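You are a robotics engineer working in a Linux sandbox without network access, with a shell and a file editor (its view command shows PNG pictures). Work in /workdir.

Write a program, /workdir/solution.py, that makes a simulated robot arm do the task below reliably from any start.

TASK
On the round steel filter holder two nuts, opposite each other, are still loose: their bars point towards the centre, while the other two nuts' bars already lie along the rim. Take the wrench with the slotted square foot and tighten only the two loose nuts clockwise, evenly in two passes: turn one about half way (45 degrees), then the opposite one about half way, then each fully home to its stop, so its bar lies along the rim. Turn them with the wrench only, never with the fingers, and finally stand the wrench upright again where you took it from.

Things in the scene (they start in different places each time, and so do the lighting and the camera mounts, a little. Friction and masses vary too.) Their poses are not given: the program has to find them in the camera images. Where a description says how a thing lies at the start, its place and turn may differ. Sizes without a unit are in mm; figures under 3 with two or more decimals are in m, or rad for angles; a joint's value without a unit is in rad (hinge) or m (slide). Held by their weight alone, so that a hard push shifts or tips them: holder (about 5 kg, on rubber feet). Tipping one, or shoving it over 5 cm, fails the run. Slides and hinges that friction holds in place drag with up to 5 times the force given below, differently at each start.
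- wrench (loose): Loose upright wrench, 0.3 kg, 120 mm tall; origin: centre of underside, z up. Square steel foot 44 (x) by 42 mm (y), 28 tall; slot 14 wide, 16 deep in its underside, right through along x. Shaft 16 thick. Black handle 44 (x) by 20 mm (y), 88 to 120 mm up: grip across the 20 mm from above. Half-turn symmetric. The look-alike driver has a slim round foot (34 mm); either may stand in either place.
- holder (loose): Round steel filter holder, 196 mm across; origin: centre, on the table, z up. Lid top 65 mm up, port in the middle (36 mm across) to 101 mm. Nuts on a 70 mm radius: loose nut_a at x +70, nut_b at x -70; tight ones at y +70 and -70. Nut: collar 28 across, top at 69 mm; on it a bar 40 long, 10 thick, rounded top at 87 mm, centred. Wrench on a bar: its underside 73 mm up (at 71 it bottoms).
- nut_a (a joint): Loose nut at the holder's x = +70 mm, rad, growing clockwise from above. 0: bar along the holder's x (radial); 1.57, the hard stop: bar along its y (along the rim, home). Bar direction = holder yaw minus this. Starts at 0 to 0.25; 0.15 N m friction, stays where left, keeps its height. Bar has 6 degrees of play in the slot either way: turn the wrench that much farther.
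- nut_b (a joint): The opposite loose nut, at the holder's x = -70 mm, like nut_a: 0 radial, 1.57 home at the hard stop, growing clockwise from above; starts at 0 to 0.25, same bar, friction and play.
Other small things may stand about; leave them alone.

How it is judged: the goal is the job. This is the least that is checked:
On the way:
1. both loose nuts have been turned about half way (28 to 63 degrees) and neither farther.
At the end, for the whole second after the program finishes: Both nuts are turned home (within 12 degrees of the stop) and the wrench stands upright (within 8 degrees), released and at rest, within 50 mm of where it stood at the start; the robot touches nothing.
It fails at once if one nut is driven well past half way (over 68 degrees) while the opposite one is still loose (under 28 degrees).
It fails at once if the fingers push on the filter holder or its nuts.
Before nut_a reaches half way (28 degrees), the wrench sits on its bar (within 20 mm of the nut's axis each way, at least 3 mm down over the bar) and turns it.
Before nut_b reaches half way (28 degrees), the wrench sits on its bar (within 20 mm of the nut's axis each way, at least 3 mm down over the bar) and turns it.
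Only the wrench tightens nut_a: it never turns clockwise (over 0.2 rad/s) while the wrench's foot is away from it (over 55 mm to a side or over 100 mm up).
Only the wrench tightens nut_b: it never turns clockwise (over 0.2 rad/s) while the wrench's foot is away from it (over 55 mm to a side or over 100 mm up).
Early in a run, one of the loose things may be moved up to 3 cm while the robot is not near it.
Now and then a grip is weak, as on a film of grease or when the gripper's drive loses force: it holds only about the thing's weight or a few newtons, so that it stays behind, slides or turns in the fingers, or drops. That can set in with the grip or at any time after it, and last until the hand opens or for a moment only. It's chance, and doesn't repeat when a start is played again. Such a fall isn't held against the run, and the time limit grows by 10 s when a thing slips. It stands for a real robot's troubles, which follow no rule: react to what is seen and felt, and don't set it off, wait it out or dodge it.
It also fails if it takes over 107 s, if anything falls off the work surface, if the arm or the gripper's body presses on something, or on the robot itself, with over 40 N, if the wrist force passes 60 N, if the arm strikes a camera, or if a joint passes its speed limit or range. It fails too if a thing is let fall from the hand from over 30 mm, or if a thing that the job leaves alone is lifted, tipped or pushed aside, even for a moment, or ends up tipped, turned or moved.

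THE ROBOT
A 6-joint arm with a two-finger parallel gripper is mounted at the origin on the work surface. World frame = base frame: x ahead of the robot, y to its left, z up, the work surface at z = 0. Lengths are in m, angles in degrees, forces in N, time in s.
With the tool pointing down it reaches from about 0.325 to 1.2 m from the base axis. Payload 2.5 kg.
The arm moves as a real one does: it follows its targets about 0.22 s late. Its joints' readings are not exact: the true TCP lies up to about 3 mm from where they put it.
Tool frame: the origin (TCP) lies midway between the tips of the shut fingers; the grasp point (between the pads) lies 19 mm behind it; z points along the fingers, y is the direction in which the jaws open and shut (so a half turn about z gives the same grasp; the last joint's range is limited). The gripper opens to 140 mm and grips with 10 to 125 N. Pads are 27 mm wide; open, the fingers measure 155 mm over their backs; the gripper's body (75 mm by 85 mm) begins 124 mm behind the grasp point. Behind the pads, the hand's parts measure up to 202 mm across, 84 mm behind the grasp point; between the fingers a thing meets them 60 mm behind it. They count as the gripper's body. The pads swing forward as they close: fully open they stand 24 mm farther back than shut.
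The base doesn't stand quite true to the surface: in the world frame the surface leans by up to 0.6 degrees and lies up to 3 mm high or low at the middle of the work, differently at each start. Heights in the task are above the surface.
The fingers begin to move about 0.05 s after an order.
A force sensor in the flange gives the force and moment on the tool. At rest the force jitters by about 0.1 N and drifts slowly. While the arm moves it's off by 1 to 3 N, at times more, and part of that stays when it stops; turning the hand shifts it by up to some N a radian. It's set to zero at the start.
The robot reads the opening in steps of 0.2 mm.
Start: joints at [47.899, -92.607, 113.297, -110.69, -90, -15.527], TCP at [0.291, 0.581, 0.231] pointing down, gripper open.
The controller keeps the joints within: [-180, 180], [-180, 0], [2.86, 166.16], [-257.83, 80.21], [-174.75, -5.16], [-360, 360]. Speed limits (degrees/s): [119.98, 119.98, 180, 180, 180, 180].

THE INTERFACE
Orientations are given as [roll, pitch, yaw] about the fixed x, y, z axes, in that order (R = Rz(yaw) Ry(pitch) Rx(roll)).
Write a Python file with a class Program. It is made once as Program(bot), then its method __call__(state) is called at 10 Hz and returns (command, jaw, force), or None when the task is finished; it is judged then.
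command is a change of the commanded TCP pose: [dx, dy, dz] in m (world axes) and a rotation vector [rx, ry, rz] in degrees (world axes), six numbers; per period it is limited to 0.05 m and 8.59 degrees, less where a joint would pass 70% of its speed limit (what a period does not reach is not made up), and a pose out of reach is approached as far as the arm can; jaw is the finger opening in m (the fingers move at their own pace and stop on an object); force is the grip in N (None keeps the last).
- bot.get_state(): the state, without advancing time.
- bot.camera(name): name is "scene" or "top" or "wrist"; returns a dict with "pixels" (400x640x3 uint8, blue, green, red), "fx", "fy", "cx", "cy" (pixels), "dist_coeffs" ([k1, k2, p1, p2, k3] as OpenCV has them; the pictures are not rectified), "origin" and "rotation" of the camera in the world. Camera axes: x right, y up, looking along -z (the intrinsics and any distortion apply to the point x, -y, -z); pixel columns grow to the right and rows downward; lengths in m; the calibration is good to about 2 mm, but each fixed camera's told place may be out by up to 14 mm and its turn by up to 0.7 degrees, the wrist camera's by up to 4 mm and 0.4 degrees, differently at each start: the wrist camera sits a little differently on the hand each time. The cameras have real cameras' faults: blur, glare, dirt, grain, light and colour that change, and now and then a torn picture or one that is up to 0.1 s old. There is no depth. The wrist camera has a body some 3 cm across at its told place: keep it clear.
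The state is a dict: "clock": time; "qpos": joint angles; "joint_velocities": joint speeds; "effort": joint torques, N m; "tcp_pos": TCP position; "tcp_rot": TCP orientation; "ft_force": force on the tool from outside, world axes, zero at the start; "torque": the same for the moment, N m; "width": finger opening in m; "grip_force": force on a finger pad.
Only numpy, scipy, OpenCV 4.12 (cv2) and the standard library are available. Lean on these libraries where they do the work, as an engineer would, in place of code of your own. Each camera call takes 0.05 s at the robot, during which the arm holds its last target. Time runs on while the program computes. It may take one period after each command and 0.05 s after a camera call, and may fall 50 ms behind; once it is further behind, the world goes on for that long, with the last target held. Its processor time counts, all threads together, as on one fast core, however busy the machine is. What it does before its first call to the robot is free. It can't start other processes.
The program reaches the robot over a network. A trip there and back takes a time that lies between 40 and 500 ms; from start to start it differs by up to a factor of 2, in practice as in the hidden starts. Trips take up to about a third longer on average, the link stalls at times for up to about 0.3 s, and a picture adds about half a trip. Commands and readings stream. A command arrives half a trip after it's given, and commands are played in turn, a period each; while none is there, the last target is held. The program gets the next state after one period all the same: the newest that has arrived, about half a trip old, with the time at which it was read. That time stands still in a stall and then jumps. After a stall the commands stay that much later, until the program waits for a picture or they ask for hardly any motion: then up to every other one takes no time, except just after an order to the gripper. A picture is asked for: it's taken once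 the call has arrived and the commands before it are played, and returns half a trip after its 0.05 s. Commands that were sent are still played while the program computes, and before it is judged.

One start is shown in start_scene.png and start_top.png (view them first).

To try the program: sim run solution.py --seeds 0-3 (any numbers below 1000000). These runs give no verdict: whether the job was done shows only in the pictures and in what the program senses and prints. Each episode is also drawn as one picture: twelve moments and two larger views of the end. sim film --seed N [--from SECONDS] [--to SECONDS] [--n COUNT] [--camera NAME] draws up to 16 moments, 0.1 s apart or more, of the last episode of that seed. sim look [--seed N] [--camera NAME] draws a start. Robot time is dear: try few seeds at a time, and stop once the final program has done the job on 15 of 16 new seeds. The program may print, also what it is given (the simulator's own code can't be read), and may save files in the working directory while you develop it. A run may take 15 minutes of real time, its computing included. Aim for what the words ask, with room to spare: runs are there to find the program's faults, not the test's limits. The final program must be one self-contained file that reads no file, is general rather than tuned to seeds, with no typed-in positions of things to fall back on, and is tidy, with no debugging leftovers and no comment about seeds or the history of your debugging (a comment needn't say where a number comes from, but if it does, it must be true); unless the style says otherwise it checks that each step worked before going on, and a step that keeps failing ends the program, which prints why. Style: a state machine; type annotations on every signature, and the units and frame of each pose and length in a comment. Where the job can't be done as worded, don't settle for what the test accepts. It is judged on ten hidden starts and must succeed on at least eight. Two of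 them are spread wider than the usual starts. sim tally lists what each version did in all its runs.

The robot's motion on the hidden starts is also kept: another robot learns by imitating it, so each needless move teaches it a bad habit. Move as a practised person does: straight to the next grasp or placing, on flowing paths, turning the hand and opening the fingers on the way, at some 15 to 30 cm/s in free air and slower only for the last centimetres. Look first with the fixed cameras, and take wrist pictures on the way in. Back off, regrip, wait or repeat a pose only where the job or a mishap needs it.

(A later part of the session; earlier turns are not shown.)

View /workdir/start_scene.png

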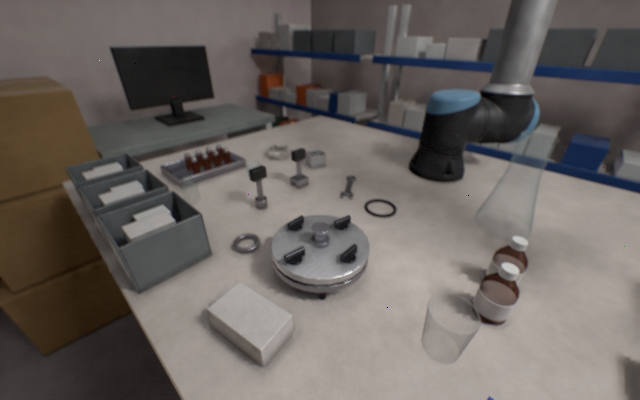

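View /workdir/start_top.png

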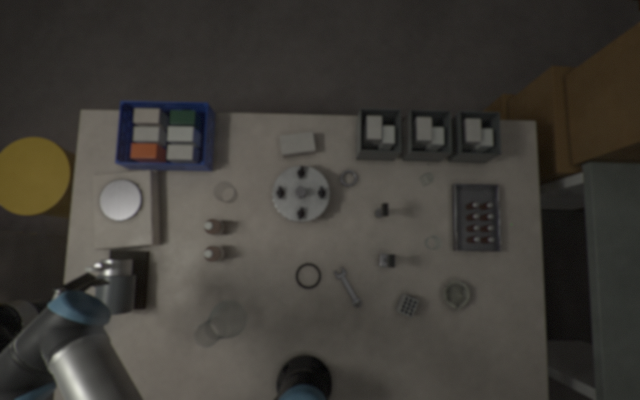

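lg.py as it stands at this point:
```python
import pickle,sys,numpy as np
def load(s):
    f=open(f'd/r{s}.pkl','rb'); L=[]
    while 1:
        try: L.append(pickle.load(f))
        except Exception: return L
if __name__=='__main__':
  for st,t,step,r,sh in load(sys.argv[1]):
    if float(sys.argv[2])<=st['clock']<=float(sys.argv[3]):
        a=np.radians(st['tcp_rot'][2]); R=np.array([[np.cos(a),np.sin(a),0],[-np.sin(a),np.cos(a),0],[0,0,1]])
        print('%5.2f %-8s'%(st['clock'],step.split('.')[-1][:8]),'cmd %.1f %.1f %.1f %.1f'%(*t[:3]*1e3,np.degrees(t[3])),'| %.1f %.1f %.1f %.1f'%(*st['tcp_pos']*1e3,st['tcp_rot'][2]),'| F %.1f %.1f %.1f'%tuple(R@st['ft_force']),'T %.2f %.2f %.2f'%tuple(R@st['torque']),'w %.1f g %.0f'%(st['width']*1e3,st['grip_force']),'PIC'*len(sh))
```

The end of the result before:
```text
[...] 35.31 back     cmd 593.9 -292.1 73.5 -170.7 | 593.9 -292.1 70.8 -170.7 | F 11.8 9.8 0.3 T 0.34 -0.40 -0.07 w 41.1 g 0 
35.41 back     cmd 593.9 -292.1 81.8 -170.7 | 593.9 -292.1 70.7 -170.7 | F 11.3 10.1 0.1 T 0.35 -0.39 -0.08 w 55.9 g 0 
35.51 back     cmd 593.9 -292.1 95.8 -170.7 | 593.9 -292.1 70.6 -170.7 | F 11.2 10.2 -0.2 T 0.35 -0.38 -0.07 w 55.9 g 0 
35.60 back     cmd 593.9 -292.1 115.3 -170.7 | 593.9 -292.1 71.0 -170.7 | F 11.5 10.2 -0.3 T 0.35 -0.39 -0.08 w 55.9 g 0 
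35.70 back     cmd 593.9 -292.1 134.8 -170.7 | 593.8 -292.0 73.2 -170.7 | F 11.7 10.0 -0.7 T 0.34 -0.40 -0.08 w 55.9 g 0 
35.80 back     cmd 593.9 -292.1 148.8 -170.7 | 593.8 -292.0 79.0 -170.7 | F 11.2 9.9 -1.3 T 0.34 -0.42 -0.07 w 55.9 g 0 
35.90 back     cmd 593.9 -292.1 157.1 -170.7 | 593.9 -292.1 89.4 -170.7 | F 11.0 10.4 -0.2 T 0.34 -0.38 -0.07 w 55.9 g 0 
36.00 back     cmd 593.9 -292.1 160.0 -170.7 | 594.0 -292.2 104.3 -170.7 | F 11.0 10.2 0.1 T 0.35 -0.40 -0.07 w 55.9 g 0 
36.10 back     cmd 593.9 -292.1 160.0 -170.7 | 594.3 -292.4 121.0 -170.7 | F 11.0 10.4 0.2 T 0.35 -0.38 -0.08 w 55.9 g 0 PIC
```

View /workdir/pics/film_41_0.png

```bash
cd /workdir; cat > sh.py <<'E'
from lg import *
import cv2
I=[c['pixels'] for s in sys.argv[1:] for l in load(s) for c in l[4] if c['name']=='wrist'][1:][-12:]
while len(I)%3: I.append(I[0]*0)
cv2.imwrite('d/W.png',np.vstack([np.hstack(I[i:i+3]) for i in range(0,len(I),3)]))
E
python3 sh.py 0
```

View /workdir/d/W.png

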